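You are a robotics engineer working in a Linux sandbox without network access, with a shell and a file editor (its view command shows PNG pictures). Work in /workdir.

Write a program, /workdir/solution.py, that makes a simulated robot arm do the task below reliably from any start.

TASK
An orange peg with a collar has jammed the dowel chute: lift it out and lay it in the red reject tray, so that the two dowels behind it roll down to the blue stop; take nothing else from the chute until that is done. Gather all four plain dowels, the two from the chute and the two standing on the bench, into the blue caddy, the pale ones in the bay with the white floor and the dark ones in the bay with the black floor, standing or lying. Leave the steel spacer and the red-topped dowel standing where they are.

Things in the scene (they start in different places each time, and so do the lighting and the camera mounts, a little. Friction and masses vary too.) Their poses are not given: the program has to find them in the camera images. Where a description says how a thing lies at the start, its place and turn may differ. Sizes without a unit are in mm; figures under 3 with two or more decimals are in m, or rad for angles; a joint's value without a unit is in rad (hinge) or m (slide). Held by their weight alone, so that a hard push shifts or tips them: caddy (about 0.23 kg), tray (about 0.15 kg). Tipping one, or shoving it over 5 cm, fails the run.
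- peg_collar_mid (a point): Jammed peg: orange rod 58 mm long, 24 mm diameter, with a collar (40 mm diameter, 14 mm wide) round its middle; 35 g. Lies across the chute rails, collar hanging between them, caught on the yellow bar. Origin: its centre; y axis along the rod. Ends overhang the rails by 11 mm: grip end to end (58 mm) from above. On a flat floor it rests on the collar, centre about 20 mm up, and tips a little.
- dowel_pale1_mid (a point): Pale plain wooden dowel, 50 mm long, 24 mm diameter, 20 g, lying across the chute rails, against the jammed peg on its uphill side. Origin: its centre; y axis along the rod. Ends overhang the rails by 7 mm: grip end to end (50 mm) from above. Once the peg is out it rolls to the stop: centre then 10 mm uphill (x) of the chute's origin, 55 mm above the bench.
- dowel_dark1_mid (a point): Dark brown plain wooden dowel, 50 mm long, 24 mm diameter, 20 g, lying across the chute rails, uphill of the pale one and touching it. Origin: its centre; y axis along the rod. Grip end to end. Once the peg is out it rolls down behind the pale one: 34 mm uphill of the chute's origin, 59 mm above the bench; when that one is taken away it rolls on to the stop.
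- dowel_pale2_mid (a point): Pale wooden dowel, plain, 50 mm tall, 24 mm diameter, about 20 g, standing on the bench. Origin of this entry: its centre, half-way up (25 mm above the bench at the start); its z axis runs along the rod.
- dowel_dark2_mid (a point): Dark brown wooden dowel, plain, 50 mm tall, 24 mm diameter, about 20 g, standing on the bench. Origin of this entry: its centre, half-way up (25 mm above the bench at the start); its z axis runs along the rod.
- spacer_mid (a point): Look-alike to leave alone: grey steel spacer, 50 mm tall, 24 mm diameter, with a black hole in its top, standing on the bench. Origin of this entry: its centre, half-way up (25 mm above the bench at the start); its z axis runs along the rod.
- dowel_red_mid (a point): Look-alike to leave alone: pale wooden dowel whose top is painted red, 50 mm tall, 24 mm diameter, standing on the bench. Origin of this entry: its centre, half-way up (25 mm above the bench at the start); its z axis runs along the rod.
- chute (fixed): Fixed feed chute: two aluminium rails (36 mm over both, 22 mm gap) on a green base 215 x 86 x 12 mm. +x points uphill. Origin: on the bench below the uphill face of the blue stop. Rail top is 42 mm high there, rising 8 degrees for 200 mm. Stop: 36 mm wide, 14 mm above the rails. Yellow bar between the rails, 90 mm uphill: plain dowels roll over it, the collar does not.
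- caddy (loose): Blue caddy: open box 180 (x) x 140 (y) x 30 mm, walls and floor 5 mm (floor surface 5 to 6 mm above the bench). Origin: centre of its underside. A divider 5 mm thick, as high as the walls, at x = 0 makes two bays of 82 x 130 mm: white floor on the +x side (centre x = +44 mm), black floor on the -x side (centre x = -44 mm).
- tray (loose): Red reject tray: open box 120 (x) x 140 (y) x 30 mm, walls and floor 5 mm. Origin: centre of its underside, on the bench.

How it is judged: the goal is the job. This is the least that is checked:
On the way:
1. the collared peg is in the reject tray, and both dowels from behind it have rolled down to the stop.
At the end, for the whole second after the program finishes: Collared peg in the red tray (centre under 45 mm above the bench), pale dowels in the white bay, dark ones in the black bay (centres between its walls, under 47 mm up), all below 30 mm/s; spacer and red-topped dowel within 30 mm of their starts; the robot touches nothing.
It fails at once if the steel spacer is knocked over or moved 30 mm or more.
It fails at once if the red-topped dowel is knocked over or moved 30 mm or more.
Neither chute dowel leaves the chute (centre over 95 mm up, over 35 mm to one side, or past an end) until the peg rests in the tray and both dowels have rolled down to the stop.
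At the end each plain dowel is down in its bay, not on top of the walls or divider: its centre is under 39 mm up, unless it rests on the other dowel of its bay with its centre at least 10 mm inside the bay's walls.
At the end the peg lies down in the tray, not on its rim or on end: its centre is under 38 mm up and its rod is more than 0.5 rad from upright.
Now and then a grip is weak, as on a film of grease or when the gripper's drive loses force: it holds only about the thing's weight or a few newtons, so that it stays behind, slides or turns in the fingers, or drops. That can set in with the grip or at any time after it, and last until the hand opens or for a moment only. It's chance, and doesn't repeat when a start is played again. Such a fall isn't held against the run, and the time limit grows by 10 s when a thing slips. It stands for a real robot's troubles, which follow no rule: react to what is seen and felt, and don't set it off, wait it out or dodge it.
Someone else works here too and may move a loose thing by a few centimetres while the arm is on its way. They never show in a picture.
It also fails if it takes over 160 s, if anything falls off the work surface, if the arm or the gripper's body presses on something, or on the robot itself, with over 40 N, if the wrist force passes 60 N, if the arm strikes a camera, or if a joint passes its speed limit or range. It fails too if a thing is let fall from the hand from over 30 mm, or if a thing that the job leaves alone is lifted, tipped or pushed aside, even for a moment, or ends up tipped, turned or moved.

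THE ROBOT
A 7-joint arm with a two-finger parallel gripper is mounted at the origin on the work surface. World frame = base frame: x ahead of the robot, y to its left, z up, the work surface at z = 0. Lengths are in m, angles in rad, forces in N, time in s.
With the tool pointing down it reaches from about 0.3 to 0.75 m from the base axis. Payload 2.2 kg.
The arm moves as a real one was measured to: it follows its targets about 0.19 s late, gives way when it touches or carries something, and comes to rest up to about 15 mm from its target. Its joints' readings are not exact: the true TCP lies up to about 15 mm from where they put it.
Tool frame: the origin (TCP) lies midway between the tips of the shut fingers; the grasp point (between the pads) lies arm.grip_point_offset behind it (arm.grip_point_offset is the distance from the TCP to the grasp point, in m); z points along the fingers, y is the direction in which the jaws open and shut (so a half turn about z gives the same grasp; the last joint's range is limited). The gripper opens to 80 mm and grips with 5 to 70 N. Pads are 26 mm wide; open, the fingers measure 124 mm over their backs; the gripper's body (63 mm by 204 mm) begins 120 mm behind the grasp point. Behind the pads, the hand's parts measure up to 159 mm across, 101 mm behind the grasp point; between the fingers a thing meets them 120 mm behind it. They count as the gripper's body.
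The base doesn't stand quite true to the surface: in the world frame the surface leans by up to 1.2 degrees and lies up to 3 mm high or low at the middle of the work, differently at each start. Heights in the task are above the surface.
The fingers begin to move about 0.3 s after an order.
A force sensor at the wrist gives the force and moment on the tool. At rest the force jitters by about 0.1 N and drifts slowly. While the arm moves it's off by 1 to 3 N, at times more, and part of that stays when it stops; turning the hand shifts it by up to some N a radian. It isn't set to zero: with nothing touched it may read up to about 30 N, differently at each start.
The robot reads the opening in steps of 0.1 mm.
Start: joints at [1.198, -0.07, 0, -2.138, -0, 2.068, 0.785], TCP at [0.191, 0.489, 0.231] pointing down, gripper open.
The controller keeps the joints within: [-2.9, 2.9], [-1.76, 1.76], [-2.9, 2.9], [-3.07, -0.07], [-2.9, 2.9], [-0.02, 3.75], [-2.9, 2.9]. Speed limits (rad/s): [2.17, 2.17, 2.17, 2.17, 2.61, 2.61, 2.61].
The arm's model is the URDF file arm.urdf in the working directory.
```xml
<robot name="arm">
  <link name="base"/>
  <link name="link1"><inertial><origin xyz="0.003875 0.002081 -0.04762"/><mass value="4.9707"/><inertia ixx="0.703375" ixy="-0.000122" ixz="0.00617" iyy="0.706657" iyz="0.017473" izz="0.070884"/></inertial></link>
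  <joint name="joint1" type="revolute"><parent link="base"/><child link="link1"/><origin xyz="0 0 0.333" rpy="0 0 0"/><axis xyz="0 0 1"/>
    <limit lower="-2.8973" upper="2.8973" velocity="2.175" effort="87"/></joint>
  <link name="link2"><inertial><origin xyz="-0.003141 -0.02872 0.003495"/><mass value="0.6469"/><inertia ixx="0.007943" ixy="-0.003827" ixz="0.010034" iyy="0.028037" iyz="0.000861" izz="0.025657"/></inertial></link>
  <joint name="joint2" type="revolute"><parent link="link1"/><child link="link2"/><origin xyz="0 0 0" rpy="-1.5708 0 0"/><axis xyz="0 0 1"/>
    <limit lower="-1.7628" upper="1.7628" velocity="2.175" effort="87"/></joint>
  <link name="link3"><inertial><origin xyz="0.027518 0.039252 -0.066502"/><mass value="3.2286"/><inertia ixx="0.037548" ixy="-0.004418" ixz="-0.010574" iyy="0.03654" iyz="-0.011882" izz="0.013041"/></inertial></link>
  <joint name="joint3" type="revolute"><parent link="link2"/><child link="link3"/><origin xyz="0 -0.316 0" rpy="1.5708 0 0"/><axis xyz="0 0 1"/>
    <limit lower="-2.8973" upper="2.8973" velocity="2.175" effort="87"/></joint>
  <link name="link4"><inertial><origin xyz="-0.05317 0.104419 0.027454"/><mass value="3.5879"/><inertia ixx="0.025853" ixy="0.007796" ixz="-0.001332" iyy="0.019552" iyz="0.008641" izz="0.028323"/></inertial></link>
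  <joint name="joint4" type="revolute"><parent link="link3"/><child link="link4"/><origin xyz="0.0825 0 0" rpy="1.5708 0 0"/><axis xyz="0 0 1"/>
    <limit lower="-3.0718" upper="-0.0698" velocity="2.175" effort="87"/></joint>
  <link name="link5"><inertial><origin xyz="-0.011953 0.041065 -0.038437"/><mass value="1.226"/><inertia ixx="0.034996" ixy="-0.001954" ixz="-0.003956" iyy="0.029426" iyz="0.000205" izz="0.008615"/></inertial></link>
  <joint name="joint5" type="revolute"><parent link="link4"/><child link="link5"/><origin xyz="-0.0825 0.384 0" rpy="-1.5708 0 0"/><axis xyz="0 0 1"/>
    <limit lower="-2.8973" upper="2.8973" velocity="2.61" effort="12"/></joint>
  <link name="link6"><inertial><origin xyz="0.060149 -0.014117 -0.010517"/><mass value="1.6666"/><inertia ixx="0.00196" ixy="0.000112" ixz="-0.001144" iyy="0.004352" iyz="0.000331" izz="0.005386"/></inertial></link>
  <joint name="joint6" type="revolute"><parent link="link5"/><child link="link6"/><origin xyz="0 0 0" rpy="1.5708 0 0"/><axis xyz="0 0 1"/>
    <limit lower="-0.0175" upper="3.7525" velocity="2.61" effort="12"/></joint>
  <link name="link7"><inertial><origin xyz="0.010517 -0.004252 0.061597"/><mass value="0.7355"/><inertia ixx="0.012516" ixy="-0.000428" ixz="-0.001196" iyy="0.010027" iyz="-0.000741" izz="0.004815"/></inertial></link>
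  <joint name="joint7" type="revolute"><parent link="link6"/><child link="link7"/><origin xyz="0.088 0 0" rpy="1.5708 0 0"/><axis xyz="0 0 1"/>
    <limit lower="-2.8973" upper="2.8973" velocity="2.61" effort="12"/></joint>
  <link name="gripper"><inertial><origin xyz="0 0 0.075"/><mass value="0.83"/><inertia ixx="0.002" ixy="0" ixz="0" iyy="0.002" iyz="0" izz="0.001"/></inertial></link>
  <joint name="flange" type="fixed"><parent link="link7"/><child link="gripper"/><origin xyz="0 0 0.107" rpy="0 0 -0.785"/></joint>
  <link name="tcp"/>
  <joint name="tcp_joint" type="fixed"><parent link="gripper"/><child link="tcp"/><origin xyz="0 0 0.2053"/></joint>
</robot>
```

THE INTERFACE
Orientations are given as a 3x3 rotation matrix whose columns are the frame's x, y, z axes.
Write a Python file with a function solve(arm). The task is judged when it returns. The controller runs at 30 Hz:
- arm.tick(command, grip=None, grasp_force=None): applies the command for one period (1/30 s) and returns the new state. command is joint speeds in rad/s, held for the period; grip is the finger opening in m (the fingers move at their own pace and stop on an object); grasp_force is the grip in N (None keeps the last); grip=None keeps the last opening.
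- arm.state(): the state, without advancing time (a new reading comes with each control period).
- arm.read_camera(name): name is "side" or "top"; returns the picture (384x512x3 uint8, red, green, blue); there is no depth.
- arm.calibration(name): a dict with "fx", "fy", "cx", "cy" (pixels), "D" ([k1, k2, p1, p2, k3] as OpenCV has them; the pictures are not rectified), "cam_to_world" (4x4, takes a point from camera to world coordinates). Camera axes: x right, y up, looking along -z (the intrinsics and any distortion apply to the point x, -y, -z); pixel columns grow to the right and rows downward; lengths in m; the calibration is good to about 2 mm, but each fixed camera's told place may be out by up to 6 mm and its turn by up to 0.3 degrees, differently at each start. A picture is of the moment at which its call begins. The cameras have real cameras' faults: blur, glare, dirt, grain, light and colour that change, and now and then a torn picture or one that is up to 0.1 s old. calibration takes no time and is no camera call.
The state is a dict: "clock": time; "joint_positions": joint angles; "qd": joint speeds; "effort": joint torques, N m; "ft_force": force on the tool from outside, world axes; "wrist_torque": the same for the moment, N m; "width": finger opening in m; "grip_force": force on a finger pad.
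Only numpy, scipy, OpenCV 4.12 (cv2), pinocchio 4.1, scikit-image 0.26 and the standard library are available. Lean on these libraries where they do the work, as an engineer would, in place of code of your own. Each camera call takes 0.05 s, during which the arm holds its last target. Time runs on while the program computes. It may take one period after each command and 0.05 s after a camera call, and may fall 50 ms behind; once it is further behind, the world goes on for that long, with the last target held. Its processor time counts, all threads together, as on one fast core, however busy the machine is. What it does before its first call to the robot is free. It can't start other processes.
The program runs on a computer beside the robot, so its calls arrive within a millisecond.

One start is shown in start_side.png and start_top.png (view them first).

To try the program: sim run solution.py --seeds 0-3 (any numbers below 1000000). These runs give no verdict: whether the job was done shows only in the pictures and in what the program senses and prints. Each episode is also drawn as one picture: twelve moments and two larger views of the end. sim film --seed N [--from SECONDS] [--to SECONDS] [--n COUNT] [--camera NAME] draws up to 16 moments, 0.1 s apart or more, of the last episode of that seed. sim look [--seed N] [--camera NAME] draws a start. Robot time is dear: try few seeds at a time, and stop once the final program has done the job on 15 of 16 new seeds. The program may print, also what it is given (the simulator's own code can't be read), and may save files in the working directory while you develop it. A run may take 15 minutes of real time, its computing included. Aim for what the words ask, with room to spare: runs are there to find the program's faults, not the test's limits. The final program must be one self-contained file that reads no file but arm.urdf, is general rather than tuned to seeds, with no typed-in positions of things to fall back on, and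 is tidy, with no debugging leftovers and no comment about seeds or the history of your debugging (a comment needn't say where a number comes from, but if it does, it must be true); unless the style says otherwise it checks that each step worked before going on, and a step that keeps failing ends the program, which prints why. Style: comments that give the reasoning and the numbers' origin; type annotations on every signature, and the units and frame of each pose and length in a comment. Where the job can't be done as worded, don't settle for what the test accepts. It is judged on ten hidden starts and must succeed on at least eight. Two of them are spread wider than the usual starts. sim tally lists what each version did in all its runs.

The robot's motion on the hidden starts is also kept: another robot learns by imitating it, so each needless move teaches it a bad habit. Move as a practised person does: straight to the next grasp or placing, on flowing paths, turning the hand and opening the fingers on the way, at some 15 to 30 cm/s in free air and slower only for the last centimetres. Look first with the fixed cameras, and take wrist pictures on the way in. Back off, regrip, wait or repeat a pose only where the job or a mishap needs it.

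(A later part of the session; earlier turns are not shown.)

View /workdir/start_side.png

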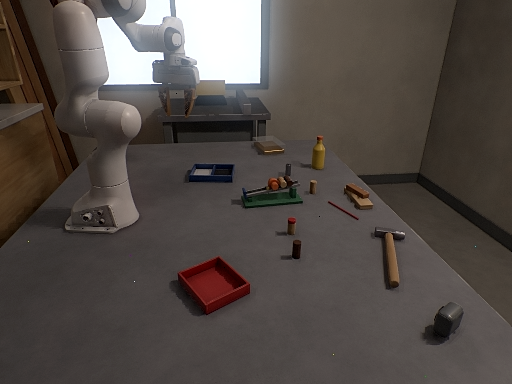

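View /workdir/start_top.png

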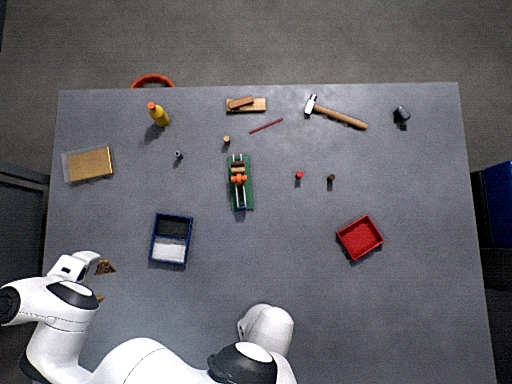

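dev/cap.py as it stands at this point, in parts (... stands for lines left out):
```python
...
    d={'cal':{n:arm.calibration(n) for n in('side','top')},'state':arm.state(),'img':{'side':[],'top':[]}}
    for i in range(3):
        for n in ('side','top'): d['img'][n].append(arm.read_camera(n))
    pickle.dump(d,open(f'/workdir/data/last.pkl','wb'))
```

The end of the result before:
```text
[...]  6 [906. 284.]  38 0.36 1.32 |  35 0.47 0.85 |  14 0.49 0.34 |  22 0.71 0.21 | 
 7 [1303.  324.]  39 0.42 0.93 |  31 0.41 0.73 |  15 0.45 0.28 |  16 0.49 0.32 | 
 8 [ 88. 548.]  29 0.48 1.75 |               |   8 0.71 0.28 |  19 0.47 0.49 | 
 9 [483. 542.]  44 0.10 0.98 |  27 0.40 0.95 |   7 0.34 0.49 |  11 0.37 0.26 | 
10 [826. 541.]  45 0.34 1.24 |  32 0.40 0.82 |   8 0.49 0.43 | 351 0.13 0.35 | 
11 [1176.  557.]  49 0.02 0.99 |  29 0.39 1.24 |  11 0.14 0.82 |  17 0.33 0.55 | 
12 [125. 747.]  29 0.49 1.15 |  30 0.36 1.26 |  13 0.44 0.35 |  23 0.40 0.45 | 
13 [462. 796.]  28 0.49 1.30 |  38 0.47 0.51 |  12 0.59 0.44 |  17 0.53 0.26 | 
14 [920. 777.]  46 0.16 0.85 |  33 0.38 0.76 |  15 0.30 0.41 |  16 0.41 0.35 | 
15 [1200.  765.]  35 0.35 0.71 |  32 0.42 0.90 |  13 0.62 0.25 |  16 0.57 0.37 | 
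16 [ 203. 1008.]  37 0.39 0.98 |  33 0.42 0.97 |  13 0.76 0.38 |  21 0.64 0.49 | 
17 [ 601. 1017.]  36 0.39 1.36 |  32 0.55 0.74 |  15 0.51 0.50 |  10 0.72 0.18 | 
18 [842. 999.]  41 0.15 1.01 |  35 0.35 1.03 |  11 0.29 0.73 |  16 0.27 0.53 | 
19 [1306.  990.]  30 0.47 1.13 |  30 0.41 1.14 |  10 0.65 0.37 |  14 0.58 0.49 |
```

```bash
cd /workdir; sed -i 's/(0.08, 0.26, 0.68, 0.9), (0.45, 0.72, 8, 9)/(0.07, 0.24, 0.75, 0.98), (0.32, 0.58, 8, 9)/; s/"dark": ((-20, 2, 28, 48), (0.09, 0.24/"dark": ((-20, 0, 26, 44), (0.08, 0.22/' dev/b.py
cat > dev/c.py <<'E'
# --------------------------------------------------------------------- robot

PERIOD = 1 / 30
GRIP_FORCE = 20.0  # N: some fifty times the heaviest piece's weight


def tool_pose(spot: Array) -> Array:
    """The tool's pose at a spot."""
    return make_pose(spot[:3], (0, 0, spot[3])) @ np.diag([1.0, -1, -1, 1])


class Kinematics:
    """Joint readings to bench frame and back, with the errors learnt from sightings of the hand.

    The errors are 7 joint offsets (rad), the shift (m) and turn (rad) from base to bench
    frame, and a level shift (m) of what the top camera sees high above the bench.
    """

    # Expected sizes. Offsets of 7 mrad put the TCP some 10 mm out, as the task says it may be.
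    SPREAD = np.array([0.007] * 7 + [0.003] * 3 + [0.004] * 3 + [0.001] * 2)

    def __init__(self) -> None:
        self.model = pin.buildModelFromUrdf("arm.urdf")
        self.data = self.model.createData()
        self.prior = np.zeros(len(self.SPREAD))
        self.errors = self.prior.copy()
        self.sightings: list[tuple[Array, Array]] = []

    def pose(self, joints: Array, frame: str = "tcp", errors: Array | None = None) -> Array:
        """A URDF frame's pose at the given joint readings (rad)."""
        errors = self.errors if errors is None else errors
        pin.framesForwardKinematics(self.model, self.data, joints + errors[:7])
        return make_pose(errors[7:10], errors[10:13]) @ self.data.oMf[self.model.getFrameId(frame)].homogeneous

    def jacobian(self, joints: Array, frame: str = "tcp") -> Array:
        return pin.computeFrameJacobian(self.model, self.data, joints, self.model.getFrameId(frame),
                                        pin.LOCAL_WORLD_ALIGNED)

    def joints_for(self, spot: Array, near: Array, errors: Array) -> Array:
        """Joint readings (rad) at a spot, from readings `near` it; the spare third joint stays at 0."""
        goal, joints = tool_pose(spot), near.copy()
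        for _ in range(3):
            pose = self.pose(joints, errors=errors)
            gap = np.r_[goal[:3, 3] - pose[:3, 3], pin.log3(goal[:3, :3] @ pose[:3, :3].T), -joints[2]]
            joints += np.linalg.solve(np.vstack([self.jacobian(joints), np.eye(7)[2]]), gap)
        return joints

    def learn(self, camera: Camera, state: dict[str, Any], frame: str, local: Array, seen: Array,
              scatter: Sequence[float]) -> None:
        """Take in that the point `local` of a frame showed at the bench point `seen` (m).

        `scatter` is the sighting's error across and down the picture, m.
        """
        joints = state["joint_positions"]
        pose = self.pose(joints, frame, self.prior)
        point = transform(pose, local)
        jacobian = self.jacobian(joints, frame)
        by_joints = jacobian[:3] - pin.skew(point - pose[:3, 3]) @ jacobian[3:]
        slopes = np.c_[by_joints, np.eye(3), -pin.skew(point), np.eye(3, 2) * (camera.name == "top")]
        # A camera tells nothing along its ray; and a picture may be old, so little along the motion.
        ray = transform(camera.to_camera, point)
        across = np.c_[np.eye(2), -ray[:2] / ray[2]] @ camera.to_camera[:3, :3]
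        smear = across @ by_joints @ state["qd"] * 0.02
        whiten = np.linalg.solve(np.linalg.cholesky(np.diag(np.square(scatter)) + np.outer(smear, smear)), across)
        self.sightings.append((whiten @ slopes * self.SPREAD, whiten @ (seen - point)))

        slopes, gaps = (np.array(part) for part in zip(*self.sightings))
        recency = 0.92 ** np.arange(len(gaps))[::-1]  # recent sightings are the nearest to the work
        weights = recency
        for _ in range(6):  # Cauchy reweighting sidelines the odd torn picture or false match
            normal = np.eye(len(self.SPREAD)) + np.einsum("n,nai,naj->ij", weights, slopes, slopes)
            scaled = np.linalg.solve(normal, np.einsum("n,nai,na->i", weights, slopes, gaps))
            weights = recency / (1 + np.sum((gaps - slopes @ scaled) ** 2, axis=1) / 4)
        self.errors = self.prior + scaled * self.SPREAD


class Course:
    """Timed straight legs between spots, smoothed by a moving average that rounds the corners."""

    BLEND = 0.55  # length of the average, s
    AGES = np.linspace(0, BLEND, 35)
    WEIGHTS = np.hanning(35) / np.hanning(35).sum()
    TURN_RATE = 1.2  # rad/s, under half the wrist's limit as the base's turn may add to it

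    def __init__(self, now: float, spot: Array) -> None:
        self.times, self.spots = [now], [spot]

    def unsmoothed(self, time: Array | float) -> Array:
        return np.array([np.interp(time, self.times, column) for column in np.transpose(self.spots)])

    def at(self, time: float) -> Array:
        return self.unsmoothed(time - self.AGES) @ self.WEIGHTS

    def divert(self, now: float, legs: Sequence[tuple[Array, float]]) -> None:
        """Replace what is left of the course by legs of (spot, speed in m/s)."""
        past = [time for time in self.times if now - self.BLEND < time < now]
        times = [now - self.BLEND, *past, now]
        self.times, self.spots = times, [self.unsmoothed(time) for time in times]
        for spot, speed in legs:
            change = spot - self.spots[-1]
            duration = max(np.linalg.norm(change[:3]) / speed, abs(change[3]) / self.TURN_RATE, 1e-6)
            self.times.append(self.times[-1] + duration)
            self.spots.append(spot)

    @property
    def end(self) -> float:
        return self.times[-1] + self.BLEND


class Robot:
    """The arm, its hand and its cameras."""

    # The arm's lag was measured to be a delay and a first-order lag of about these times, s.
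    DELAY, LAG = 0.11, 0.10
    # Joint friction stops the arm short; these gains take that out and leave it well damped.
    GAIN, INTEGRAL_GAIN = 0.5, 3.0
    # Capsules that enclose the arm: (URDF frame, URDF frame, radius in m).
    LIMBS = (("base", "link2", 0.11), ("link2", "link3", 0.10), ("link3", "link4", 0.11),
             ("link4", "link5", 0.11), ("link5", "link7", 0.10), ("link7", "gripper", 0.075))

    def __init__(self, arm: Any) -> None:
        self.kinematics = Kinematics()
        self.arm = arm
        self.cameras = {name: Camera(name, arm.calibration(name)) for name in ("top", "side")}
        self.state = arm.state()
        self.opening = 0.080  # ordered, m
        self.course = Course(self.now, self.spot)
        self.target = self.state["joint_positions"].copy()
        self.wanted = deque([np.r_[self.now - PERIOD, self.target]], maxlen=8)  # rows of time, joints
        self.integral = np.zeros(7)
        self.eased = np.zeros((2, len(self.kinematics.errors)))

    @property
    def now(self) -> float:
        return self.state["clock"]

    @property
    def tool(self) -> Array:
        """The tool's pose."""
        return self.kinematics.pose(self.state["joint_positions"])

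    @property
    def spot(self) -> Array:
        return np.r_[self.tool[:3, 3], heading(self.tool)]

    def step(self) -> None:
        """Follow the course for one period."""
        self.state = self.arm.state()
        # New error estimates are eased in, so that a sighting never jerks the arm.
        self.eased[0] += 0.3 * (self.kinematics.errors - self.eased[0])
        self.eased[1] += 0.3 * (self.eased[0] - self.eased[1])
        before = self.wanted[-1]
        joints = self.kinematics.joints_for(self.course.at(self.now), before[1:], self.eased[1])
        speed = (joints - before[1:]) / (self.now - before[0])
        self.wanted.append(np.r_[self.now, joints])
        times, *columns = np.transpose(self.wanted)
        behind = [np.interp(self.now - self.DELAY, times, column) for column in columns] - self.state["joint_positions"]
        # Friction is worth up to 30 mrad; more would only press on whatever stops the arm.
        self.integral = np.clip(self.integral + self.INTEGRAL_GAIN * PERIOD * behind, -0.035, 0.035)
        target = joints + self.LAG * speed + self.GAIN * behind + self.integral
        command = (target - self.target) / PERIOD
        command /= max(1, np.max(np.abs(command) / (0.8 * self.kinematics.model.velocityLimit)))
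        self.target += command * PERIOD
        self.state = self.arm.tick(command, grip=self.opening, grasp_force=GRIP_FORCE)

    def run_until(self, time: float) -> None:
        while self.now < time:
            self.step()

    def halt(self) -> None:
        """Stop at the height the hand has reached, rather than the lower one it was heading for."""
        spot = self.course.at(self.now)
        spot[2] = self.spot[2]
        self.course = Course(self.now, spot)
        joints = self.kinematics.joints_for(spot, self.wanted[-1][1:], self.eased[1])
        self.wanted = deque([np.r_[self.now - PERIOD, joints]], maxlen=8)

    def look(self, name: str, pictures: int = 1) -> View:
        """A view with the robot marked; the median of several pictures is free of tears and most grain."""
        self.state = self.arm.state()
        shots = [self.arm.read_camera(name) for _ in range(pictures)]
        picture = shots[0] if pictures == 1 else np.sort(shots, axis=0)[pictures // 2]
        camera = self.cameras[name]
        past_arm, past_fingers = np.ones((2, *picture.shape[:2]), np.float32)
        for *frames, radius in self.LIMBS:
            ends = np.array([self.kinematics.pose(self.state["joint_positions"], frame)[:3, 3] for frame in frames])
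            thickness = int(2 * radius * camera.matrix[0, 0] / camera.depth(ends).mean())
            cv2.polylines(past_arm, [camera.project(ends).round().astype(np.int32)], False, 0, thickness)
        for mask, solids in ((past_arm, [HAND_BODY]), (past_fingers, fingers(self.state["width"]))):
            for solid in solids:
                outline = cv2.convexHull(camera.project(transform(self.tool, solid.corners)).round().astype(np.int32))
                cv2.fillConvexPoly(mask, outline, 0)
                # Until it has been sighted the hand may be several pixels from where it is drawn.
                cv2.polylines(mask, [outline], True, 0, 2 if self.kinematics.sightings or mask is past_arm else 14)
        return View(camera, picture, past_arm, past_fingers)

    def sight_fingers(self, masked: Masked) -> None:
        """Learn from where the fingers show in the view just taken."""
        view, mask = masked
        camera, model = view.camera, fingers(self.state["width"])
        pose = self._locate(masked, model, self.tool)
        if pose is not None:
            tips = camera.project(transform(pose, np.outer((-1, 1), (0, self.state["width"] / 2, 0))))
            tip_shows = any(cv2.getRectSubPix(mask, (5, 5), tuple(tip)).mean() > 0.7 for tip in tips)
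            middle = np.array([0, 0, -0.04])  # tool frame, m
            self.kinematics.learn(camera, self.state, "tcp", middle, transform(pose, middle),
                                  (0.002, 0.002) if camera.name == "top" else (0.0008, 0.001 if tip_shows else 0.003))

    def sight_cap(self, view: View) -> None:
        """Learn from where the wrist's cap shows in the top view just taken."""
        expected = self.kinematics.pose(self.state["joint_positions"], "link6") @ CAP_MOUNT
        window = view.camera.window(CAP, expected, 8)
        if np.array_equal(window, np.clip(window, 0, view.camera.SIZE * 2)):
            pose = self._locate((view, np.ones_like(view.past_arm)), CAP, expected)
            if pose is not None:
                self.kinematics.learn(view.camera, self.state, "link6", CAP_MOUNT[:3, 3], pose[:3, 3], (0.001, 0.0015))

    def _locate(self, masked: Masked, model: Sequence[Solid], expected: Array) -> Array | None:
        """A part's pose, shifted across the line of sight to where it shows; None if it doesn't."""
        across = masked[0].camera.to_camera[:2, :3]
        # At first the stated errors of arm and camera may add up; later little is left of them.
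        reach = 0.026 if len(self.kinematics.sightings) < 8 else 0.010
        match = search([masked], model, [expected], grid(reach, 0.002)[:, :2] @ across)
        if match.seen < 0.3 or match.score < 0.25 * match.seen:
            return None
        return fit([masked], model, match.pose, np.c_[0.01 * across, np.zeros((2, 3))], 5)


# ------------------------------------------------------------------ planning

CRUISE, CLIMB, CREEP = 0.26, 0.17, 0.05  # m/s: across, up or down, and the last centimetre
RELEASE_GAP = 0.005  # each finger opens this far to let go, m


@dataclass
class Grasp:
    spot: Array
    span: float     # of the piece between the pads, m
    opening: float  # on the way in, m


def easy_yaws(yaws: Array, point: Array) -> Array:
    """Those of the yaws, give or take half turns, that keep the last joint in range over a bench point."""
    options = np.add.outer(yaws, np.pi * np.arange(-2, 3)).ravel()
    return options[np.abs(options - np.arctan2(point[1], point[0])) < 1.85]


def plan_grasp(scene: Scene, piece: Thing, yaw_now: float) -> Grasp:
    """The grasp that keeps the fingers clear of other things for the least turning of the hand."""
    _, half_length, radius = skin(piece.kind).max(0)
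    # Each style is (yaws, span, opening); the openings leave over 10 mm a side.
    if piece.standing:
        styles = [(yaw_now + np.arange(12) * np.pi / 12, 2 * radius, 2 * radius + 0.036)]
    else:
        along = np.arctan2(piece.pose[1:2, 1], piece.pose[0:1, 1])
        styles = [(along + np.pi / 2, 2 * half_length, 0.080)]
        if scene.up_the_rails(piece) is None:
            styles += [(along, 2 * radius, 2 * radius + room) for room in (0.036, 0.016)]
    others = [(thing, thing.points - piece.position) for thing in scene.things if thing is not piece]
    # The look-alikes must not even be brushed, so they get a wider berth (m) than the rest.
    obstacles = [(points[np.hypot(*points.T[:2]) < 0.1], 0.03 if thing.kind in ("spacer", "red-top") else 0.015)
                 for thing, points in others]
    depth = radius - 0.004 if radius == RADIUS else 0.012  # tips below the centre, yet off any floor, m
    if scene.up_the_rails(piece) is not None and abs(piece.pose[:3, 1] @ scene.chute.pose[:3, 0]) > 0.7:
        depth = 0.0  # sunk lengthwise between the rails
    obstacles = [(points[points[:, 2] > -depth - 0.002] + (0, 0, depth), berth) for points, berth in obstacles]

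    def cost(option: tuple[float, float, float, float]) -> float:
        yaw, offset, span, opening = option
        # All terms are squared lengths: a radian of turn counts as 3 mm of lost berth.
        total = 2 * offset ** 2 + (0.003 * (yaw - yaw_now)) ** 2 + max(0, 0.015 - (opening - span) / 2) ** 2
        for points, berth in obstacles:
            x, y, z = (points @ pin.exp3(np.array([0, 0, yaw]))).T
            back = opening / 2 + np.interp(z, *FINGER_TAPER)
            gaps = np.maximum.reduce([np.abs(x - offset) - PAD, np.abs(y) - back, span / 2 - np.abs(y)])
            total += (berth - gaps.min(initial=berth)) ** 2
        return total

    # The pads are wider than a rod, so next to another rod they must grip off centre.
    offsets = (0,) if piece.standing else (0, -0.0025, 0.0025, -0.0055, 0.0055)
    yaw, offset, span, opening = min(((yaw, offset, span, opening) for yaws, span, opening in styles
                                      for yaw in easy_yaws(yaws, piece.position) for offset in offsets), key=cost)
    return Grasp(np.r_[piece.position + (offset * np.cos(yaw), offset * np.sin(yaw), -depth), yaw], span, opening)


def plan_placing(scene: Scene, piece: Thing, in_hand: Array, span: float, start: Array) -> Array:
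    """The spot at which to let go of a piece whose pose in the tool frame is `in_hand`, coming from `start`."""
    box, floor = scene.box_for(piece), FLOORS[piece.kind]
    held = transform(in_hand, skin(piece.kind))
    height = WALL + held[:, 2].max()
    back = span / 2 + RELEASE_GAP + np.interp(RIM - height, *FINGER_TAPER)
    footprint = np.vstack([held, list(product((-PAD, PAD), (-back, back), (0,)))])
    mates = [other for other in scene.pieces if other is not piece and other.kind == piece.kind]
    rooms = [(floor, 0.0)]
    for mate in filter(scene.is_home, mates):
        taken = box.local(mate.points)[:, :2]
        rolls_along = 0 if abs(mate.pose[:3, 1] @ box.pose[:3, 1]) > 0.7 else 1
        rooms = []
        for axis, side in product((0, 1), (0, 1)):
            room = floor.copy()
            room[side, axis] = taken[:, axis].min() if side else taken[:, axis].max()
            rooms.append((room, 0.015 if axis == rolls_along and not mate.standing else 0.0))
    first_of_two = any(not scene.is_home(mate) for mate in mates)
    yaws = start[3] + np.arange(24) * np.pi / 24
    if first_of_two and abs(in_hand[2, 1]) < 0.8:
        # Laid along the bay's length, a dowel can't roll into the end kept for its mate.
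        yaws = np.array([heading(box.pose) + np.pi / 2 + np.arctan2(in_hand[1, 1], in_hand[0, 1])])
    margin = 0.012  # from walls and mate, m: several times the error of a sighted hand
    options = []
    for yaw, (room, doubt) in product(easy_yaws(yaws, box.position), rooms):
        outline = transform(tool_pose(np.array([0, 0, 0, yaw - heading(box.pose)])), footprint)[:, :2]
        low, high = room[0] - outline.min(0), room[1] - outline.max(0)
        centre, play = (low + high) / 2, (high - low) / 2
        if first_of_two:
            centre[1] += np.copysign(max(0, play[1] - margin), box.local(start[:3])[1])
        cost = np.sum(np.minimum(play - 1.5 * margin, 0) ** 2) + doubt ** 2 + (0.005 * (yaw - start[3])) ** 2
        options.append((cost, np.r_[transform(box.pose, (*centre, height)), yaw]))
    return min(options, key=lambda option: option[0])[1]


def plan_route(obstacles: Array, start: Array, goal: Array, hang: float) -> list[tuple[Array, float]]:
    """Legs from spot to spot: up, straight across like a string pulled over the obstacles, and down.

    `obstacles` are bench points and `hang` is how far the load reaches below the TCP, m.
    """
    change = goal - start
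    length = np.linalg.norm(change[:2])
    last = goal + (0, 0, 0.008, 0)
    if length < 0.004 and abs(change[3]) < 0.1:
        return [(last, CLIMB)] * int(start[2] > last[2]) + [(goal, CREEP)]
    shares = np.linspace(0, 1, int(length / 0.02) + 2)
    spots = start + np.outer(shares, change)
    # The open fingers reach 60 mm to a side; rounding a corner takes up to 15 mm off the 35 mm of air.
    near = cdist(spots[:, :2], obstacles[:, :2]) < 0.065
    needed = np.maximum(np.max(near * obstacles[:, 2], axis=1) + hang + 0.035, spots[:, 2])
    corners = ConvexHull(np.vstack([np.c_[shares, needed], (0, -1), (1, -1)])).vertices
    spots[:, 2] = needed
    legs = [(spots[i], CRUISE if i else CLIMB) for i in sorted(corners)[:-2]]
    return legs + [(last, CLIMB)] * int(needed[-1] > last[2]) + [(goal, CREEP)]


# ----------------------------------------------------------------------- job

TRIES = 5        # at one piece
TOUCH = 6.0      # N: twice what the wrist sensor is usually off by while moving
EMPTY = 0.015    # m: an opening too narrow for any rod
MOVED = 0.006    # m: a shift beyond the scatter of one sighting


class Job:
    """Takes each piece to its place, checking every step and making good what goes wrong."""

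    def __init__(self, arm: Any) -> None:
        self.robot = robot = Robot(arm)
        top, side = robot.look("top", 3), robot.look("side", 3)
        self.scene = Scene(top, side)
        robot.kinematics.prior[7:13] = robot.kinematics.errors[7:13] = self.scene.lean
        robot.sight_fingers((top, top.past_arm))
        self.held: Thing | None = None
        self.in_hand = np.eye(4)  # the held piece's pose in the tool frame

    def run(self) -> None:
        tries: Counter[Thing] = Counter()
        while piece := self.next_piece() or self.inspect():
            tries[piece] += 1
            if tries[piece] > TRIES:
                raise JobFailed(f"{TRIES} tries did not get the {piece.kind} piece to its place")
            if not (self.pick(piece) and self.place(piece)):
                self.recover(piece)
        print("Done: the peg is in the tray and the four dowels are in their bays.")

    def next_piece(self) -> Thing | None:
        """The peg; then the chute's dowels, the upper first so that the other stays put; then the nearest."""
        def order(piece: Thing) -> tuple[bool, float, float]:
            return (piece.kind != "peg", -(self.scene.up_the_rails(piece) or 0), distance(piece.pose, self.robot.tool))

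        return min((piece for piece in self.scene.pieces if not self.scene.is_home(piece)), key=order, default=None)

    # ---- looking

    def look(self, name: str) -> View:
        """Take a picture without stopping, and sight the hand in it."""
        robot = self.robot
        view = robot.look(name)
        if self.held:
            self.held.pose = robot.tool @ self.in_hand
        if name == "top":
            robot.sight_cap(view)
        elif self.held or abs(robot.state["width"] - robot.opening) < 0.001:
            robot.sight_fingers(self.scene.masked([view], None, above=robot.spot[2], with_fingers=True)[0])
        robot.step()
        return view

    def look_both(self) -> list[View]:
        return [self.look("top"), self.look("side")]

    def has_moved(self, thing: Thing, views: Sequence[View]) -> bool:
        """Whether a thing has left its known pose, which is put right once fresh pictures agree."""
        def differ(a: Array, b: Array) -> bool:
            return distance(a, b) > MOVED or np.linalg.norm(a[:3, 1] - b[:3, 1]) > 0.15

        first = self.scene.follow(views, thing)
        if first is None or not differ(first, thing.pose):
            return False
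        self.robot.step()
        second = self.scene.follow([self.look(view.camera.name) for view in views], thing)
        if second is None or differ(first, second) or not differ(second, thing.pose):
            return False
        self.scene.move(thing, second)
        return True

    # ---- moving

    def travel(self, aim: Callable[[], tuple[Array, float]], watched: Thing | None) -> str:
        """Go to the (spot, opening in m) that `aim` gives, aiming anew if the watched thing moves.

        Returns "arrived", "touched" (stopped on something on the way down) or "dropped".
        """
        robot = self.robot
        looks: list[tuple[float, str]] | None = None
        forces: deque[float] = deque(maxlen=15)
        while looks is None or robot.now < robot.course.end - 0.1:  # by then under 0.1 mm is left
            if looks is None:
                goal, opening = aim()
                obstacles = np.vstack([thing.points for thing in self.scene.things if thing is not self.held])
                hang = transform(self.in_hand, skin(self.held.kind))[:, 2].max() if self.held else 0.0
                robot.step()
                robot.course.divert(robot.now, plan_route(obstacles, robot.course.unsmoothed(robot.now), goal, hang))
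                start = robot.spot
                # Counted back from the last moment at which the hand can still swerve.
                times = np.arange(robot.course.end - 0.65, robot.now + 0.1, -0.4)
                looks = list(zip(times, cycle(("side", "top"))))
            if np.linalg.norm(robot.spot[:3] - start[:3]) > 0.005:
                robot.opening = opening  # the fingers start late enough to be out of the box by then
            robot.step()
            if self.held and robot.state["width"] < EMPTY:
                return "dropped"
            forces.append(robot.state["ft_force"][2])
            descending = np.linalg.norm(robot.spot[:2] - goal[:2]) < 0.015 and robot.now > robot.course.end - 1
            if descending and forces[-1] - np.median(forces) > TOUCH:
                robot.halt()
                return "touched"
            if looks and robot.now >= looks[-1][0]:
                view = self.look(looks.pop()[1])
                if watched and self.has_moved(watched, [view]):
                    print(f"The {watched.kind} has moved; aiming anew.")
                    looks = None
        return "arrived"

    def move_fingers(self, opening: float) -> float:
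        """Order an opening and wait for the fingers to get there or stop; returns where they are (m)."""
        robot = self.robot
        robot.opening, began = opening, robot.now
        widths: deque[float] = deque(maxlen=4)
        while robot.now < began + 2:
            robot.step()
            widths.append(robot.state["width"])
            if abs(widths[-1] - opening) < 0.003 or (robot.now > began + 0.5 and np.ptp(widths) < 0.0005):
                break
        return widths[-1]

    # ---- the steps

    def pick(self, piece: Thing) -> bool:
        robot, scene = self.robot, self.scene
        if piece is not scene.peg and not self.cleared:
            return False
        grasps: list[Grasp] = []

        def aim() -> tuple[Array, float]:
            if not REACH[0] < np.hypot(*piece.position[:2]) < REACH[1]:
                raise JobFailed(f"the {piece.kind} piece is out of reach")
            grasps.append(plan_grasp(scene, piece, robot.course.at(robot.now)[3]))
            return grasps[-1].spot, grasps[-1].opening

        if self.travel(aim, piece) == "touched" and robot.spot[2] > grasps[-1].spot[2] + 0.006:
            print(f"The fingers met something above the {piece.kind} piece.")
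            return False
        width = self.move_fingers(0.0)
        if abs(width - grasps[-1].span) > 0.005:
            print(f"The grip on the {piece.kind} piece closed to {1000 * width:.0f} mm.")
            self.move_fingers(grasps[-1].opening)
            return False
        self.in_hand = np.linalg.inv(robot.tool) @ piece.pose
        self.in_hand[1, 3] = 0  # the jaws centre it
        self.held = piece
        return True

    def place(self, piece: Thing) -> bool:
        robot, scene = self.robot, self.scene
        box, span, start = scene.box_for(piece), robot.state["width"], robot.course.at(robot.now)

        def aim() -> tuple[Array, float]:
            return plan_placing(scene, piece, self.in_hand, span, start), 0.0

        for _ in range(TRIES):
            outcome = self.travel(aim, box)
            # An early touch is a wall if the box has moved, else the floor under a piece that has slid.
            early = outcome == "touched" and robot.spot[2] > aim()[0][2] + 0.006
            if not (early and self.has_moved(box, self.look_both())):
                break
        else:
            raise JobFailed(f"the {box.kind} keeps moving")
        piece.pose, self.held = robot.tool @ self.in_hand, None
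        if outcome == "dropped":
            print(f"The {piece.kind} piece slipped out of the fingers.")
            return False
        self.move_fingers(min(robot.state["width"] + 2 * RELEASE_GAP, 0.080))
        return True

    cleared = True

    def recover(self, piece: Thing) -> None:
        robot, scene = self.robot, self.scene
        for swing in (0.8, -0.8):
            bearing = np.arctan2(piece.position[1], piece.position[0])
            bearing -= swing * np.sign(bearing)
            self.travel(lambda: (np.array([0.4 * np.cos(bearing), 0.4 * np.sin(bearing), 0.2, bearing]), 0.08), None)
            matches = scene.find(self.look_both(), piece)
            if matches:
                piece.pose = matches[0].pose
                return
        raise JobFailed("lost")

    def inspect(self) -> Thing | None:
        robot = self.robot
        robot.course.divert(robot.now, [(robot.course.spots[-1] + (0, 0, 0.09, 0), CLIMB)])
        robot.run_until(robot.course.end)
        self.look_both()
        return None


def solve(arm: Any) -> None:
    cv2.setNumThreads(0)  # every thread's time counts against the clock
    try:
        Job(arm).run()
    except JobFailed as reason:
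        print(f"Stopped: {reason}.")
E
sed -i 's/from collections import deque/from collections import Counter, deque/; s/import combinations, product/import combinations, cycle, product/; s/^from scipy.spatial import ConvexHull/&\nfrom scipy.spatial.distance import cdist/' dev/a.py
cat dev/a.py dev/b.py dev/c.py > solution.py
cat > dev/hook.py <<'E'

# ---- development logging
import pickle as _pk, traceback as _tb
_solve=solve
def solve(arm):
    np.set_printoptions(precision=1,suppress=True,linewidth=200)
    L={'cal':{n:arm.calibration(n) for n in('side','top')},'log':[],'pics':[],'sight':[],'ev':[],'follow':[]}
    class A:
        def __getattr__(s,n): return getattr(arm,n)
        def tick(s,c,**k):
            st=arm.tick(c,**k);L['log'].append((c,k['grip'],st,J[0].robot.course.at(st['clock']-.11),J[0].robot.kinematics.pose(st['joint_positions'])[:3,3]));return st
        def read_camera(s,n):
            st=arm.state();im=arm.read_camera(n);L['pics'].append((n,st,im));return im
    J=[]
    def wrap(cls,name,f):
        o=getattr(cls,name)
        def g(self,*a,**k):
            r=o(self,*a,**k);f(self,r,*a);return r
        setattr(cls,name,g)
    def ev(*a): L['ev'].append(' '.join(str(x) for x in('%.2f'%arm.state()['clock'],)+a))
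    wrap(Job,'__init__',lambda s,r,*a:(J.append(s),ev('survey',[(t.kind,(t.position[:2]*1e3).round().tolist()) for t in s.scene.things]),L.update(prior=s.robot.kinematics.prior,cams={n:c.to_camera for n,c in s.robot.cameras.items()},things=[(t.kind,t.pose) for t in s.scene.things])))
    wrap(Job,'travel',lambda s,r,aim,w,*a:ev('travel',w and w.kind,r,s.robot.spot*[1e3,1e3,1e3,57.3],'goal',s.robot.course.spots[-1][:3]*1e3))
    wrap(Job,'move_fingers',lambda s,r,o:ev(' fingers',round(r*1e3,1),'gf %.1f'%s.robot.state['grip_force'],'dF',s.robot.state['ft_force']-L['log'][-14][2]['ft_force'],s.robot.spot[:3]*1e3))
    wrap(Scene,'follow',lambda s,r,v,t:(L['follow'].append((len(L['pics']),[x.camera.name for x in v],s.things.index(t),[(x.kind,x.pose) for x in s.things],J[0].robot.kinematics.errors)),ev('    follow',t.kind,[x.camera.name for x in v],None if r is None else (r-t.pose)[:3,3]*1e3)))
    wrap(Scene,'find',lambda s,r,v,t:(L['follow'].append((len(L['pics']),[x.camera.name for x in v],s.things.index(t),[(x.kind,x.pose) for x in s.things],J[0].robot.kinematics.errors)),ev(' find',t.kind,[((m.pose[:3,3]*1e3).round().tolist(),round(float(m.score),2),round(float(m.seen),2)) for m in r])))
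    o=Kinematics.learn
    def learn(s,cam,st,fr,loc,seen,sc):
        b=seen-transform(s.pose(st['joint_positions'],fr),loc);o(s,cam,st,fr,loc,seen,sc);q=st['joint_positions']
        L['sight'].append((cam.name,st,fr,loc,seen,sc))
        L['ev'].append('%.2f      sight %s %s %s -> %s tcp corr %s %s'%(st['clock'],cam.name,fr,b*1e3,(seen-transform(s.pose(q,fr),loc))*1e3,(s.pose(q)-s.pose(q,errors=s.prior))[:3,3]*1e3,sc[1]))
    Kinematics.learn=learn
    try:_solve(A())
    except Exception:print(_tb.format_exc())
    finally:
        if J:L['end']=[(t.kind,t.pose) for t in J[0].scene.things];L['errors']=J[0].robot.kinematics.errors
        _pk.dump(L,open('/workdir/data/last.pkl','wb'));open('/workdir/data/last.txt','w').write('\n'.join(L['ev'])+'\n')
E
cat > dev/run.sh <<'E'
cd /workdir; cat solution.py dev/hook.py $EXTRA > dev/logged.py
for s in "$@"; do sim run dev/logged.py --seeds $s; mv data/last.pkl data/run_$s.pkl; mv data/last.txt data/run_$s.txt; done
E
time sh dev/run.sh 1; cat data/run_1.txt
```

```text
seed 1: ran (50.06 s, 0.79 s of it while the program computed)
  peaks (forces smoothed over 0.04 s; joint_speed as a share of its limit): {'wrist_N': 19.97, 'joint_speed': 0.52}
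  printed:
    The peg piece slipped out of the fingers.
    The dark has moved; aiming anew.
    The pale has moved; aiming anew.
    The caddy has moved; aiming anew.
    Done: the peg is in the tray and the four dowels are in their bays.
seed 1 drawn, picture: /workdir/pics/film_24_1.png
1 run
0.95 survey [('chute', [462.0, 22.0]), ('tray', [395.0, 263.0]), ('caddy', [386.0, -430.0]), ('peg', [565.0, 35.0]), ('pale', [596.0, 39.0]), ('dark', [620.0, 42.0]), ('pale', [629.0, 299.0]), ('dark', [530.0, 281.0]), ('red-top', [649.0, -152.0]), ('spacer', [614.0, -269.0])]
1.28      sight side tcp [-8.5 -1.4 -6. ] -> [-0.2 -0.7  0. ] tcp corr [-8.5 -1.1 -6.1] 0.001
1.37     follow peg ['side'] [1.2 0.2 0.2]
1.70      sight top link6 [12.7  1.9  2.4] -> [ 9.9 -3.9  3. ] tcp corr [-8.5  4.  -6.4] 0.0015
1.78     follow peg ['top'] [1.5 0.2 0.2]
2.08      sight side tcp [-3.2 -1.8 -5. ] -> [-1.7  2.3 -4.3] tcp corr [-9.2  0.9 -6.8] 0.001
2.17     follow peg ['side'] [0.8 0.1 0.1]
2.50      sight top link6 [ 8.4 -1.9  1.6] -> [ 5.  -4.9  2. ] tcp corr [-8.3  5.5 -7.4] 0.0015
2.58     follow peg ['top'] [1.1 0.1 0.2]
2.88      sight side tcp [-4.9  0.8 -0. ] -> [-3.1  1.7  0.9] tcp corr [-9.8  6.2 -8.5] 0.001
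2.97     follow peg ['side'] [0.9 0.1 0.1]
3.30      sight top link6 [ 4.  -7.2  0.7] -> [ 4.1 -4.5  0.4] tcp corr [-9.5  6.7 -8.8] 0.0015
3.38     follow peg ['top'] None
3.68      sight side tcp [-2.6  1.3  2. ] -> [-1.6  1.2  1.5] tcp corr [-10.1   8.5  -9. ] 0.001
3.77     follow peg ['side'] [1.2 0.2 0.2]
4.23 travel peg arrived [563.6  41.   48.2   7.4] goal [562.1  34.9  56.7]
4.93  fingers 56.1 gf 20.0 dF [-0.   0.4 -0.5] [563.8  35.5  55.7]
5.30      sight side tcp [-1.6 -0.6 -1.8] -> [-0.6 -0.7 -2.3] tcp corr [-12.2   8.3  -8.4] 0.003
5.38     follow tray ['side'] [-1.  1.  0.]
5.72      sight top link6 [ 3.7 -5.9  0.7] -> [ 2.1 -1.   0. ] tcp corr [-11.8   5.1  -7.9] 0.0015
5.80     follow tray ['top'] [ 0.4 23.8  0. ]
5.83      sight top link6 [ 2.  -1.2  0.4] -> [ 1.8 -1.   0.4] tcp corr [-11.4   4.8  -8. ] 0.0015
5.92     follow tray ['top'] [0.2 7.7 0. ]
5.95 travel tray dropped [544.2  55.7 142.5   7.2] goal [393.8 262.7  12.2]
6.45      sight top link6 [2.5 0.6 0.5] -> [2.3 0.7 0.6] tcp corr [-12.5   1.2  -6.7] 0.0015
7.25      sight top link6 [ 0.7 -1.6  0.1] -> [ 0.8 -1.6  0.2] tcp corr [-10.3   5.5  -5.9] 0.0015
7.63      sight side tcp [-2.   0.9  1.2] -> [-0.8  1.1 -0.3] tcp corr [-9.5  7.5 -4.4] 0.001
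8.18 travel None arrived [ 300.5 -259.7  203.8  -40.2] goal [ 306.5 -257.1  200. ]
8.18      sight top link6 [-1.2  3.  -0.2] -> [ 0.2  1.8 -0. ] tcp corr [-7.2 10.6 -4.6] 0.0015
8.27      sight side tcp [ 0.1 -0.  -0. ] -> [-0.   0.1 -0.1] tcp corr [-7.1 10.5 -4.5] 0.001
8.42  find peg [([566.0, 35.0, 69.0], 0.98, 1.8), ([570.0, 36.0, 62.0], 0.73, 1.44)]
8.82      sight side tcp [0.1 0.  0.1] -> [ 0.   0.2 -0. ] tcp corr [-7.4 10.2 -4.4] 0.001
8.90     follow peg ['side'] [0. 0. 0.]
9.20      sight top link6 [ 1.3 -2.7  0.2] -> [ 0.9 -2.3  0. ] tcp corr [-9.2  7.8 -4.4] 0.0015
9.28     follow peg ['top'] [-0.2 -0.  -0. ]
9.62      sight side tcp [-0.8 -0.4 -1.2] -> [-1.  -0.1 -0.9] tcp corr [-10.6   5.3  -5.4] 0.001
9.70     follow peg ['side'] [0. 0. 0.]
10.00      sight top link6 [ 1.7 -0.7  0.3] -> [ 1.6 -0.5  0.2] tcp corr [-11.2   2.9  -6.1] 0.0015
10.08     follow peg ['top'] None
10.42      sight side tcp [-2.   1.2  1.8] -> [-1.3  0.4  1.6] tcp corr [-12.3   2.2  -6.9] 0.001
10.50     follow peg ['side'] [0.2 0.  0. ]
10.97 travel peg arrived [566.4  30.8  49.6   7.3] goal [563.7  35.1  56.9]
11.67  fingers 55.9 gf 20.0 dF [ 0.3 -0.2 -1. ] [564.7  34.6  55.9]
12.03      sight side tcp [-1.2 -0.8 -2.1] -> [-0.8 -1.1 -2.1] tcp corr [-13.7   2.2  -6.8] 0.003
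12.12     follow tray ['side'] [-1.   0.8  0. ]
12.45      sight top link6 [ 2.  -0.4  0.4] -> [ 1.9 -0.2  0.3] tcp corr [-12.6   2.4  -7. ] 0.0015
12.53     follow tray ['top'] [ 0.6 23.8  0. ]
12.57      sight top link6 [ 1.9 -0.4  0.3] -> [ 1.8 -0.4  0.4] tcp corr [-12.2   2.4  -7.1] 0.0015
12.65     follow tray ['top'] [ 0.4 12.3  0. ]
12.85      sight side tcp [-1.8  0.1 -0.4] -> [-1.8  0.1 -0.4] tcp corr [-12.7   0.7  -6.2] 0.003
12.93     follow tray ['side'] [-0.9  0.3  0. ]
13.23      sight top link6 [3.5 0.7 0.6] -> [2.9 0.2 0.8] tcp corr [-12.4  -1.4  -6. ] 0.0015
13.32     follow tray ['top'] None
13.65      sight side tcp [-2.3 -2.1 -5.3] -> [-2.3 -1.7 -4.9] tcp corr [-11.7  -4.7  -6. ] 0.003
13.73     follow tray ['side'] [-0.7  0.3  0. ]
14.07 travel tray touched [392.9 254.   11.5   6.1] goal [393.  262.7  11.5]
14.50  fingers 64.2 gf 0.0 dF [  6.5   5.2 -30. ] [394.8 261.5  11.2]
14.93      sight side tcp [-1.3  2.2  4.2] -> [-0.2  1.7  3.4] tcp corr [-13.5  -5.1  -5. ] 0.003
15.02     follow dark ['side'] [-122.7  -15.7  -17.4]
15.05      sight side tcp [-0.2 -0.3 -0.8] -> [-0.1 -0.3 -0.8] tcp corr [-13.4  -5.1  -5.1] 0.003
15.13     follow dark ['side'] None
15.33      sight top link6 [3.7 2.2 0.7] -> [3.3 1.2 0.8] tcp corr [-12.5  -3.1  -5.5] 0.0015
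15.42     follow dark ['top'] [-123.5  -15.8  -17.5]
15.45      sight top link6 [3.5 0.4 0.7] -> [3.1 0.  0.8] tcp corr [-12.2  -2.1  -5.9] 0.0015
15.53     follow dark ['top'] [-123.5  -15.8  -17.5]
16.00      sight top link6 [ 2.3 -1.3  0.4] -> [ 2.2 -1.2  0.4] tcp corr [-12.9   1.4  -6.8] 0.0015
16.08     follow dark ['top'] None
16.42      sight side tcp [-1.   0.6  0.9] -> [-0.6  0.4  0.6] tcp corr [-13.5   3.9  -5.8] 0.001
16.50     follow dark ['side'] None
16.97 travel dark arrived [488.3  35.7  41.5   8.1] goal [496.1  26.4  51. ]
17.73  fingers 47.8 gf 20.0 dF [ 0.8  0.2 -0.5] [500.4  27.   50.2]
18.13      sight top link6 [ 1.7 -1.2  0.3] -> [ 1.7 -0.6  0.2] tcp corr [-14.4   3.2  -5.7] 0.0015
18.22     follow caddy ['top'] [0.2 0.1 0. ]
18.52      sight side tcp [-0.8 -0.1 -0.5] -> [-0.5 -0.1 -0.4] tcp corr [-13.8   3.9  -5.7] 0.003
18.60     follow caddy ['side'] [-0.1 -0.1  0. ]
18.93      sight top link6 [ 1.1 -1.8  0.2] -> [ 1.1 -1.8  0.2] tcp corr [-13.4   6.9  -5. ] 0.0015
19.02     follow caddy ['top'] [0.1 0.3 0. ]
19.32      sight side tcp [ 0.3 -2.5 -5.2] -> [-0.2 -2.3 -4.9] tcp corr [-11.7   9.1  -5.6] 0.003
19.40     follow caddy ['side'] [ 0. -0.  0.]
19.73      sight top link6 [-1.7 -1.7 -0.3] -> [-0.8 -1.7 -0.3] tcp corr [-10.3  11.5  -5.9] 0.0015
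19.82     follow caddy ['top'] None
20.12      sight side tcp [ 0.5 -0.3 -0.4] -> [ 0.1 -0.2 -0.3] tcp corr [-8.3 13.  -6.5] 0.003
20.20     follow caddy ['side'] [0.  0.1 0. ]
20.53 travel caddy touched [ 362.5 -395.7    6.6  -31.8] goal [ 357.1 -398.4    6.6]
20.97  fingers 56.1 gf 2.6 dF [  6.9  -4.8 -29.6] [ 361.2 -398.8    6.3]
21.23      sight side tcp [0.2 0.1 0.3] -> [ 0.  -0.  -0.1] tcp corr [-8.8 13.8 -5.9] 0.001
21.32     follow pale ['side'] None
21.62      sight top link6 [-1.3 -1.7 -0.2] -> [-0.5 -1.2 -0.7] tcp corr [-8.5 12.9 -5.6] 0.0015
21.70     follow pale ['top'] [-120.   -15.4  -17. ]
21.73      sight top link6 [-0.6 -0.9 -0.1] -> [-0.2 -0.5 -0.5] tcp corr [-8.3 11.9 -5.2] 0.0015
21.82     follow pale ['top'] [-120.   -15.4  -17. ]
22.22      sight top link6 [ 0.2 -0.7  0. ] -> [ 0.3 -0.8 -0. ] tcp corr [-10.5   9.6  -4.7] 0.0015
22.30     follow pale ['top'] [0. 0. 0.]
22.60      sight side tcp [0.2 0.1 0.3] -> [0.1 0.3 0.2] tcp corr [-11.4   7.7  -4.6] 0.001
22.68     follow pale ['side'] None
23.02      sight top link6 [ 2.3 -1.1  0.4] -> [ 1.9 -1.   0.5] tcp corr [-12.4   5.2  -4.7] 0.0015
23.10     follow pale ['top'] None
23.40      sight side tcp [-0.7  0.2  0.2] -> [-0.4  0.2  0.1] tcp corr [-13.1   3.   -4.8] 0.001
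23.48     follow pale ['side'] [-1.  -0.1 -0.1]
23.95 travel pale arrived [471.3  16.8  34.3   6.3] goal [476.   23.8  48.2]
24.72  fingers 47.8 gf 20.0 dF [ 0.7  0.2 -0.8] [478.   22.6  47.2]
25.22      sight top link6 [ 2.8 -0.1  0.5] -> [ 2.5 -0.   0.6] tcp corr [-13.9   2.5  -4.7] 0.0015
25.30     follow caddy ['top'] [-0.5 -4.6  0. ]
25.63      sight side tcp [-0.9 -0.3 -0.9] -> [-0.7 -0.3 -0.9] tcp corr [-13.1   4.   -5. ] 0.003
25.72     follow caddy ['side'] [-0.8 -4.6  0. ]
26.02      sight top link6 [ 1.6 -1.2  0.3] -> [ 1.5 -1.2  0.3] tcp corr [-12.5   6.7  -4.6] 0.0015
26.10     follow caddy ['top'] [-0.7 -4.7  0. ]
26.43      sight side tcp [-0.  -0.5 -1.2] -> [-0.  -0.4 -1.2] tcp corr [-11.1   8.8  -5.2] 0.003
26.52     follow caddy ['side'] [-0.8 -4.3  0. ]
26.82      sight top link6 [-0.4 -1.2 -0.1] -> [-0.1 -1.2 -0.1] tcp corr [-9.8 10.4 -5.7] 0.0015
26.90     follow caddy ['top'] None
27.23      sight side tcp [-0.3 -2.2 -4.8] -> [-0.4 -2.  -4.6] tcp corr [-8.2 11.5 -6.4] 0.003
27.32     follow caddy ['side'] [-0.6 -4.6  0. ]
27.58 travel caddy touched [ 430.7 -439.6    6.7  -32.4] goal [ 430.1 -445.3    6.7]
28.02  fingers 56.1 gf 2.6 dF [  7.5  -1.9 -22. ] [ 434.5 -444.6    6.4]
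28.53     follow dark ['side'] None
28.83      sight top link6 [-0.2 -0.9 -0. ] -> [-0.  -0.8 -0.2] tcp corr [-8.3 11.1 -6.4] 0.0015
28.92     follow dark ['top'] [0.4 0.  0. ]
29.25      sight side tcp [0.4 0.1 0.3] -> [0.3 0.2 0.2] tcp corr [-10.2   9.4  -5.4] 0.001
29.33     follow dark ['side'] None
29.63      sight top link6 [ 1.3 -1.5  0.3] -> [ 1.3 -1.5  0.2] tcp corr [-11.3   7.7  -5.1] 0.0015
29.72     follow dark ['top'] [0.4 0.  0. ]
30.05      sight side tcp [-0.3 -0.6 -1.4] -> [-0.2 -0.5 -1.2] tcp corr [-12.7   5.2  -5.1] 0.001
30.13     follow dark ['side'] None
30.43      sight top link6 [ 3.  -0.9  0.6] -> [ 2.5 -0.9  0.7] tcp corr [-13.2   3.   -5.4] 0.0015
30.52     follow dark ['top'] [ 0.3 -0.   0. ]
30.85      sight side tcp [-0.9  0.5  0.7] -> [-0.5  0.2  0.6] tcp corr [-13.6   0.9  -5.6] 0.003
30.93     follow dark ['side'] None
31.23      sight top link6 [4.6 0.9 0.9] -> [3.8 1.3 0.9] tcp corr [-13.3  -0.9  -5.9] 0.0015
31.32     follow dark ['top'] None
31.65      sight side tcp [-1.2  0.7  1.1] -> [-0.6 -0.3  0.3] tcp corr [-13.6  -1.5  -5.5] 0.001
31.73     follow dark ['side'] [ 0.1 -0.1  0. ]
32.20 travel dark arrived [532.3 277.4   7.1 -33.7] goal [530.1 281.4  17. ]
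33.03  fingers 21.2 gf 20.0 dF [-0.1  0.1 -0.3] [530.4 281.9  15.7]
33.37      sight side tcp [-0.2  0.4  0.7] -> [-0.1  0.3  0.6] tcp corr [-14.4  -1.8  -5.3] 0.003
33.45     follow caddy ['side'] [  1.8 -11.2   0. ]
33.48      sight side tcp [-0.   0.4  0.8] -> [-0.   0.4  0.7] tcp corr [-14.4  -1.7  -5.2] 0.003
33.57     follow caddy ['side'] [  1.6 -11.    0. ]
33.80      sight top link6 [4.9 1.5 0.9] -> [4.1 1.5 0.9] tcp corr [-13.8  -0.7  -5.3] 0.0015
33.88     follow caddy ['top'] [ 0.9 -0.6  0. ]
34.22      sight side tcp [-0.2  0.  -0. ] -> [-0.2  0.1 -0.1] tcp corr [-13.8   0.9  -4.6] 0.003
34.30     follow caddy ['side'] [ 0.2 -0.7  0. ]
34.60      sight top link6 [3.9 0.3 0.7] -> [3.4 0.4 0.8] tcp corr [-13.6   2.9  -4.6] 0.0015
34.68     follow caddy ['top'] [ 0.3 -0.6  0. ]
35.02      sight side tcp [-0.4 -0.1 -0.4] -> [-0.4  0.  -0.5] tcp corr [-13.2   5.2  -4.5] 0.003
35.10     follow caddy ['side'] [ 0.2 -0.6  0. ]
35.40      sight top link6 [ 1.5 -1.1  0.3] -> [ 1.4 -1.   0.3] tcp corr [-12.2   7.6  -4.7] 0.0015
35.48     follow caddy ['top'] [ 0.2 -0.8  0. ]
35.82      sight side tcp [0.4 0.1 0.4] -> [0.3 0.2 0.4] tcp corr [-10.4  10.   -5. ] 0.003
35.90     follow caddy ['side'] [ 0.3 -0.6  0. ]
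36.20      sight top link6 [-0.6 -0.9 -0.1] -> [-0.1 -0.8 -0.1] tcp corr [-8.5 11.6 -5.5] 0.0015
36.28     follow caddy ['top'] None
36.62      sight side tcp [0.1 0.3 0.6] -> [0.1 0.4 0.4] tcp corr [-6.6 12.7 -6. ] 0.003
36.70     follow caddy ['side'] [ 0.6 -1.1  0. ]
37.00 travel caddy touched [ 334.1 -444.4   18.4   58.6] goal [ 330.9 -447.3   18.4]
37.43  fingers 29.3 gf 0.1 dF [  6.1  -3.7 -27.9] [ 334.3 -447.7   17.3]
37.80      sight top link6 [-0.6 -0.5 -0.1] -> [-0.1 -0.2 -0.2] tcp corr [-7.4 13.  -5.6] 0.0015
37.88     follow pale ['top'] [ 0.5 -2.4  0. ]
38.27     follow pale ['side'] [-1.8 -4.3  0. ]
38.60      sight top link6 [-0.1 -1.5 -0. ] -> [ 0.  -1.5 -0. ] tcp corr [-8.3 11.2 -5.2] 0.0015
38.68     follow pale ['top'] [ 0.4 -2.4  0. ]
38.98      sight side tcp [0.2 0.1 0.2] -> [0.2 0.2 0.2] tcp corr [-10.1   9.5  -4.9] 0.001
39.07     follow pale ['side'] None
39.40      sight top link6 [ 2.5 -0.7  0.5] -> [ 2.2 -0.6  0.5] tcp corr [-11.9   7.4  -4.7] 0.0015
39.48     follow pale ['top'] [ 0.5 -2.4  0. ]
39.78      sight side tcp [-0.1  0.2  0.3] -> [-0.1  0.2  0.1] tcp corr [-12.8   5.2  -4.6] 0.001
39.87     follow pale ['side'] [-0.1 -5.1  0. ]
40.20      sight top link6 [ 4.  -0.   0.7] -> [3.5 0.5 0.8] tcp corr [-13.5   3.2  -4.9] 0.0015
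40.28     follow pale ['top'] [-0.  -2.9  0. ]
40.58      sight side tcp [-0.3  0.2  0.4] -> [-0.2  0.1  0.1] tcp corr [-13.6   1.7  -5. ] 0.001
40.67     follow pale ['side'] None
41.00      sight top link6 [4.3 1.5 0.8] -> [3.7 2.  0.6] tcp corr [-13.5   0.4  -5.1] 0.0015
41.08     follow pale ['top'] None
41.38      sight side tcp [-1.4  0.4  0.4] -> [-1.  -0.2  0.6] tcp corr [-13.8   0.2  -5.6] 0.001
41.47     follow pale ['side'] [-2.7 -6.9  0. ]
41.50      sight side tcp [-0.7  0.4  0.5] -> [-0.5 -0.   0.5] tcp corr [-14.2   0.5  -5.6] 0.001
41.58     follow pale ['side'] [-2.  -4.6  0. ]
41.95 travel pale arrived [629.  293.9   6.9  56.6] goal [628.5 298.6  17. ]
42.78  fingers 21.2 gf 20.0 dF [-0.1 -0.6 -1. ] [629.3 298.7  15.4]
43.02      sight top link6 [4.2 2.2 0.8] -> [3.8 1.1 0.6] tcp corr [-14.4   0.8  -5.6] 0.0015
43.10     follow caddy ['top'] [ 2.4 -1.8  0. ]
43.43      sight side tcp [-0.2  0.   0. ] -> [-0.1  0.1 -0. ] tcp corr [-14.1   1.   -5.9] 0.003
43.52     follow caddy ['side'] [ 1.6 -0.9  0. ]
43.82      sight top link6 [ 3.9 -0.   0.7] -> [3.4 0.  0.7] tcp corr [-13.9   2.6  -5.3] 0.0015
43.90     follow caddy ['top'] [ 2.4 -1.6  0. ]
44.23      sight side tcp [-0.4  0.1  0.1] -> [-0.3  0.2  0.1] tcp corr [-13.5   3.8  -5.2] 0.003
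44.32     follow caddy ['side'] [ 1.6 -1.3  0. ]
44.62      sight top link6 [ 2.5 -0.6  0.5] -> [ 2.3 -0.6  0.4] tcp corr [-13.1   5.5  -5. ] 0.0015
44.70     follow caddy ['top'] [ 1.8 -1.4  0. ]
45.03      sight side tcp [-0.2  0.2  0.4] -> [-0.1  0.3  0.4] tcp corr [-12.5   7.5  -5. ] 0.003
45.12     follow caddy ['side'] [ 1.4 -1.2  0. ]
45.42      sight top link6 [ 1.4 -1.2  0.3] -> [ 1.4 -1.1  0.2] tcp corr [-11.3   9.3  -5.1] 0.0015
45.50     follow caddy ['top'] [ 1.4 -2.2  0. ]
45.83      sight side tcp [-0.1  0.  -0. ] -> [-0.   0.1 -0.1] tcp corr [-9.7 11.1 -5.4] 0.003
45.92     follow caddy ['side'] [ 1.4 -1.2  0. ]
46.22      sight top link6 [-0.6 -1.3 -0.1] -> [-0.  -1.1  0. ] tcp corr [-8.  12.3 -6.1] 0.0015
46.30     follow caddy ['top'] None
46.63      sight side tcp [-0.3 -0.5 -1.1] -> [-0.2 -0.2 -1.1] tcp corr [-6.3 13.1 -6.6] 0.003
46.72     follow caddy ['side'] [ 1.1 -0.4  0. ]
46.98 travel caddy touched [ 404.6 -491.1   18.7   58. ] goal [ 403.7 -496.8   18.7]
47.42  fingers 29.3 gf 0.0 dF [  7.5  -6.2 -30.5] [ 406.8 -496.9   17.8]
48.52      sight top link6 [-0.9  0.2 -0.2] -> [-0.3  0.3  0.1] tcp corr [-5.7 12.7 -7.1] 0.0015
48.60      sight side tcp [0.2 0.1 0.3] -> [ 0.1  0.1 -0.1] tcp corr [-5.7 12.7 -6.6] 0.001

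real	1m13.045s
user	0m0.038s
sys	0m0.020s
```

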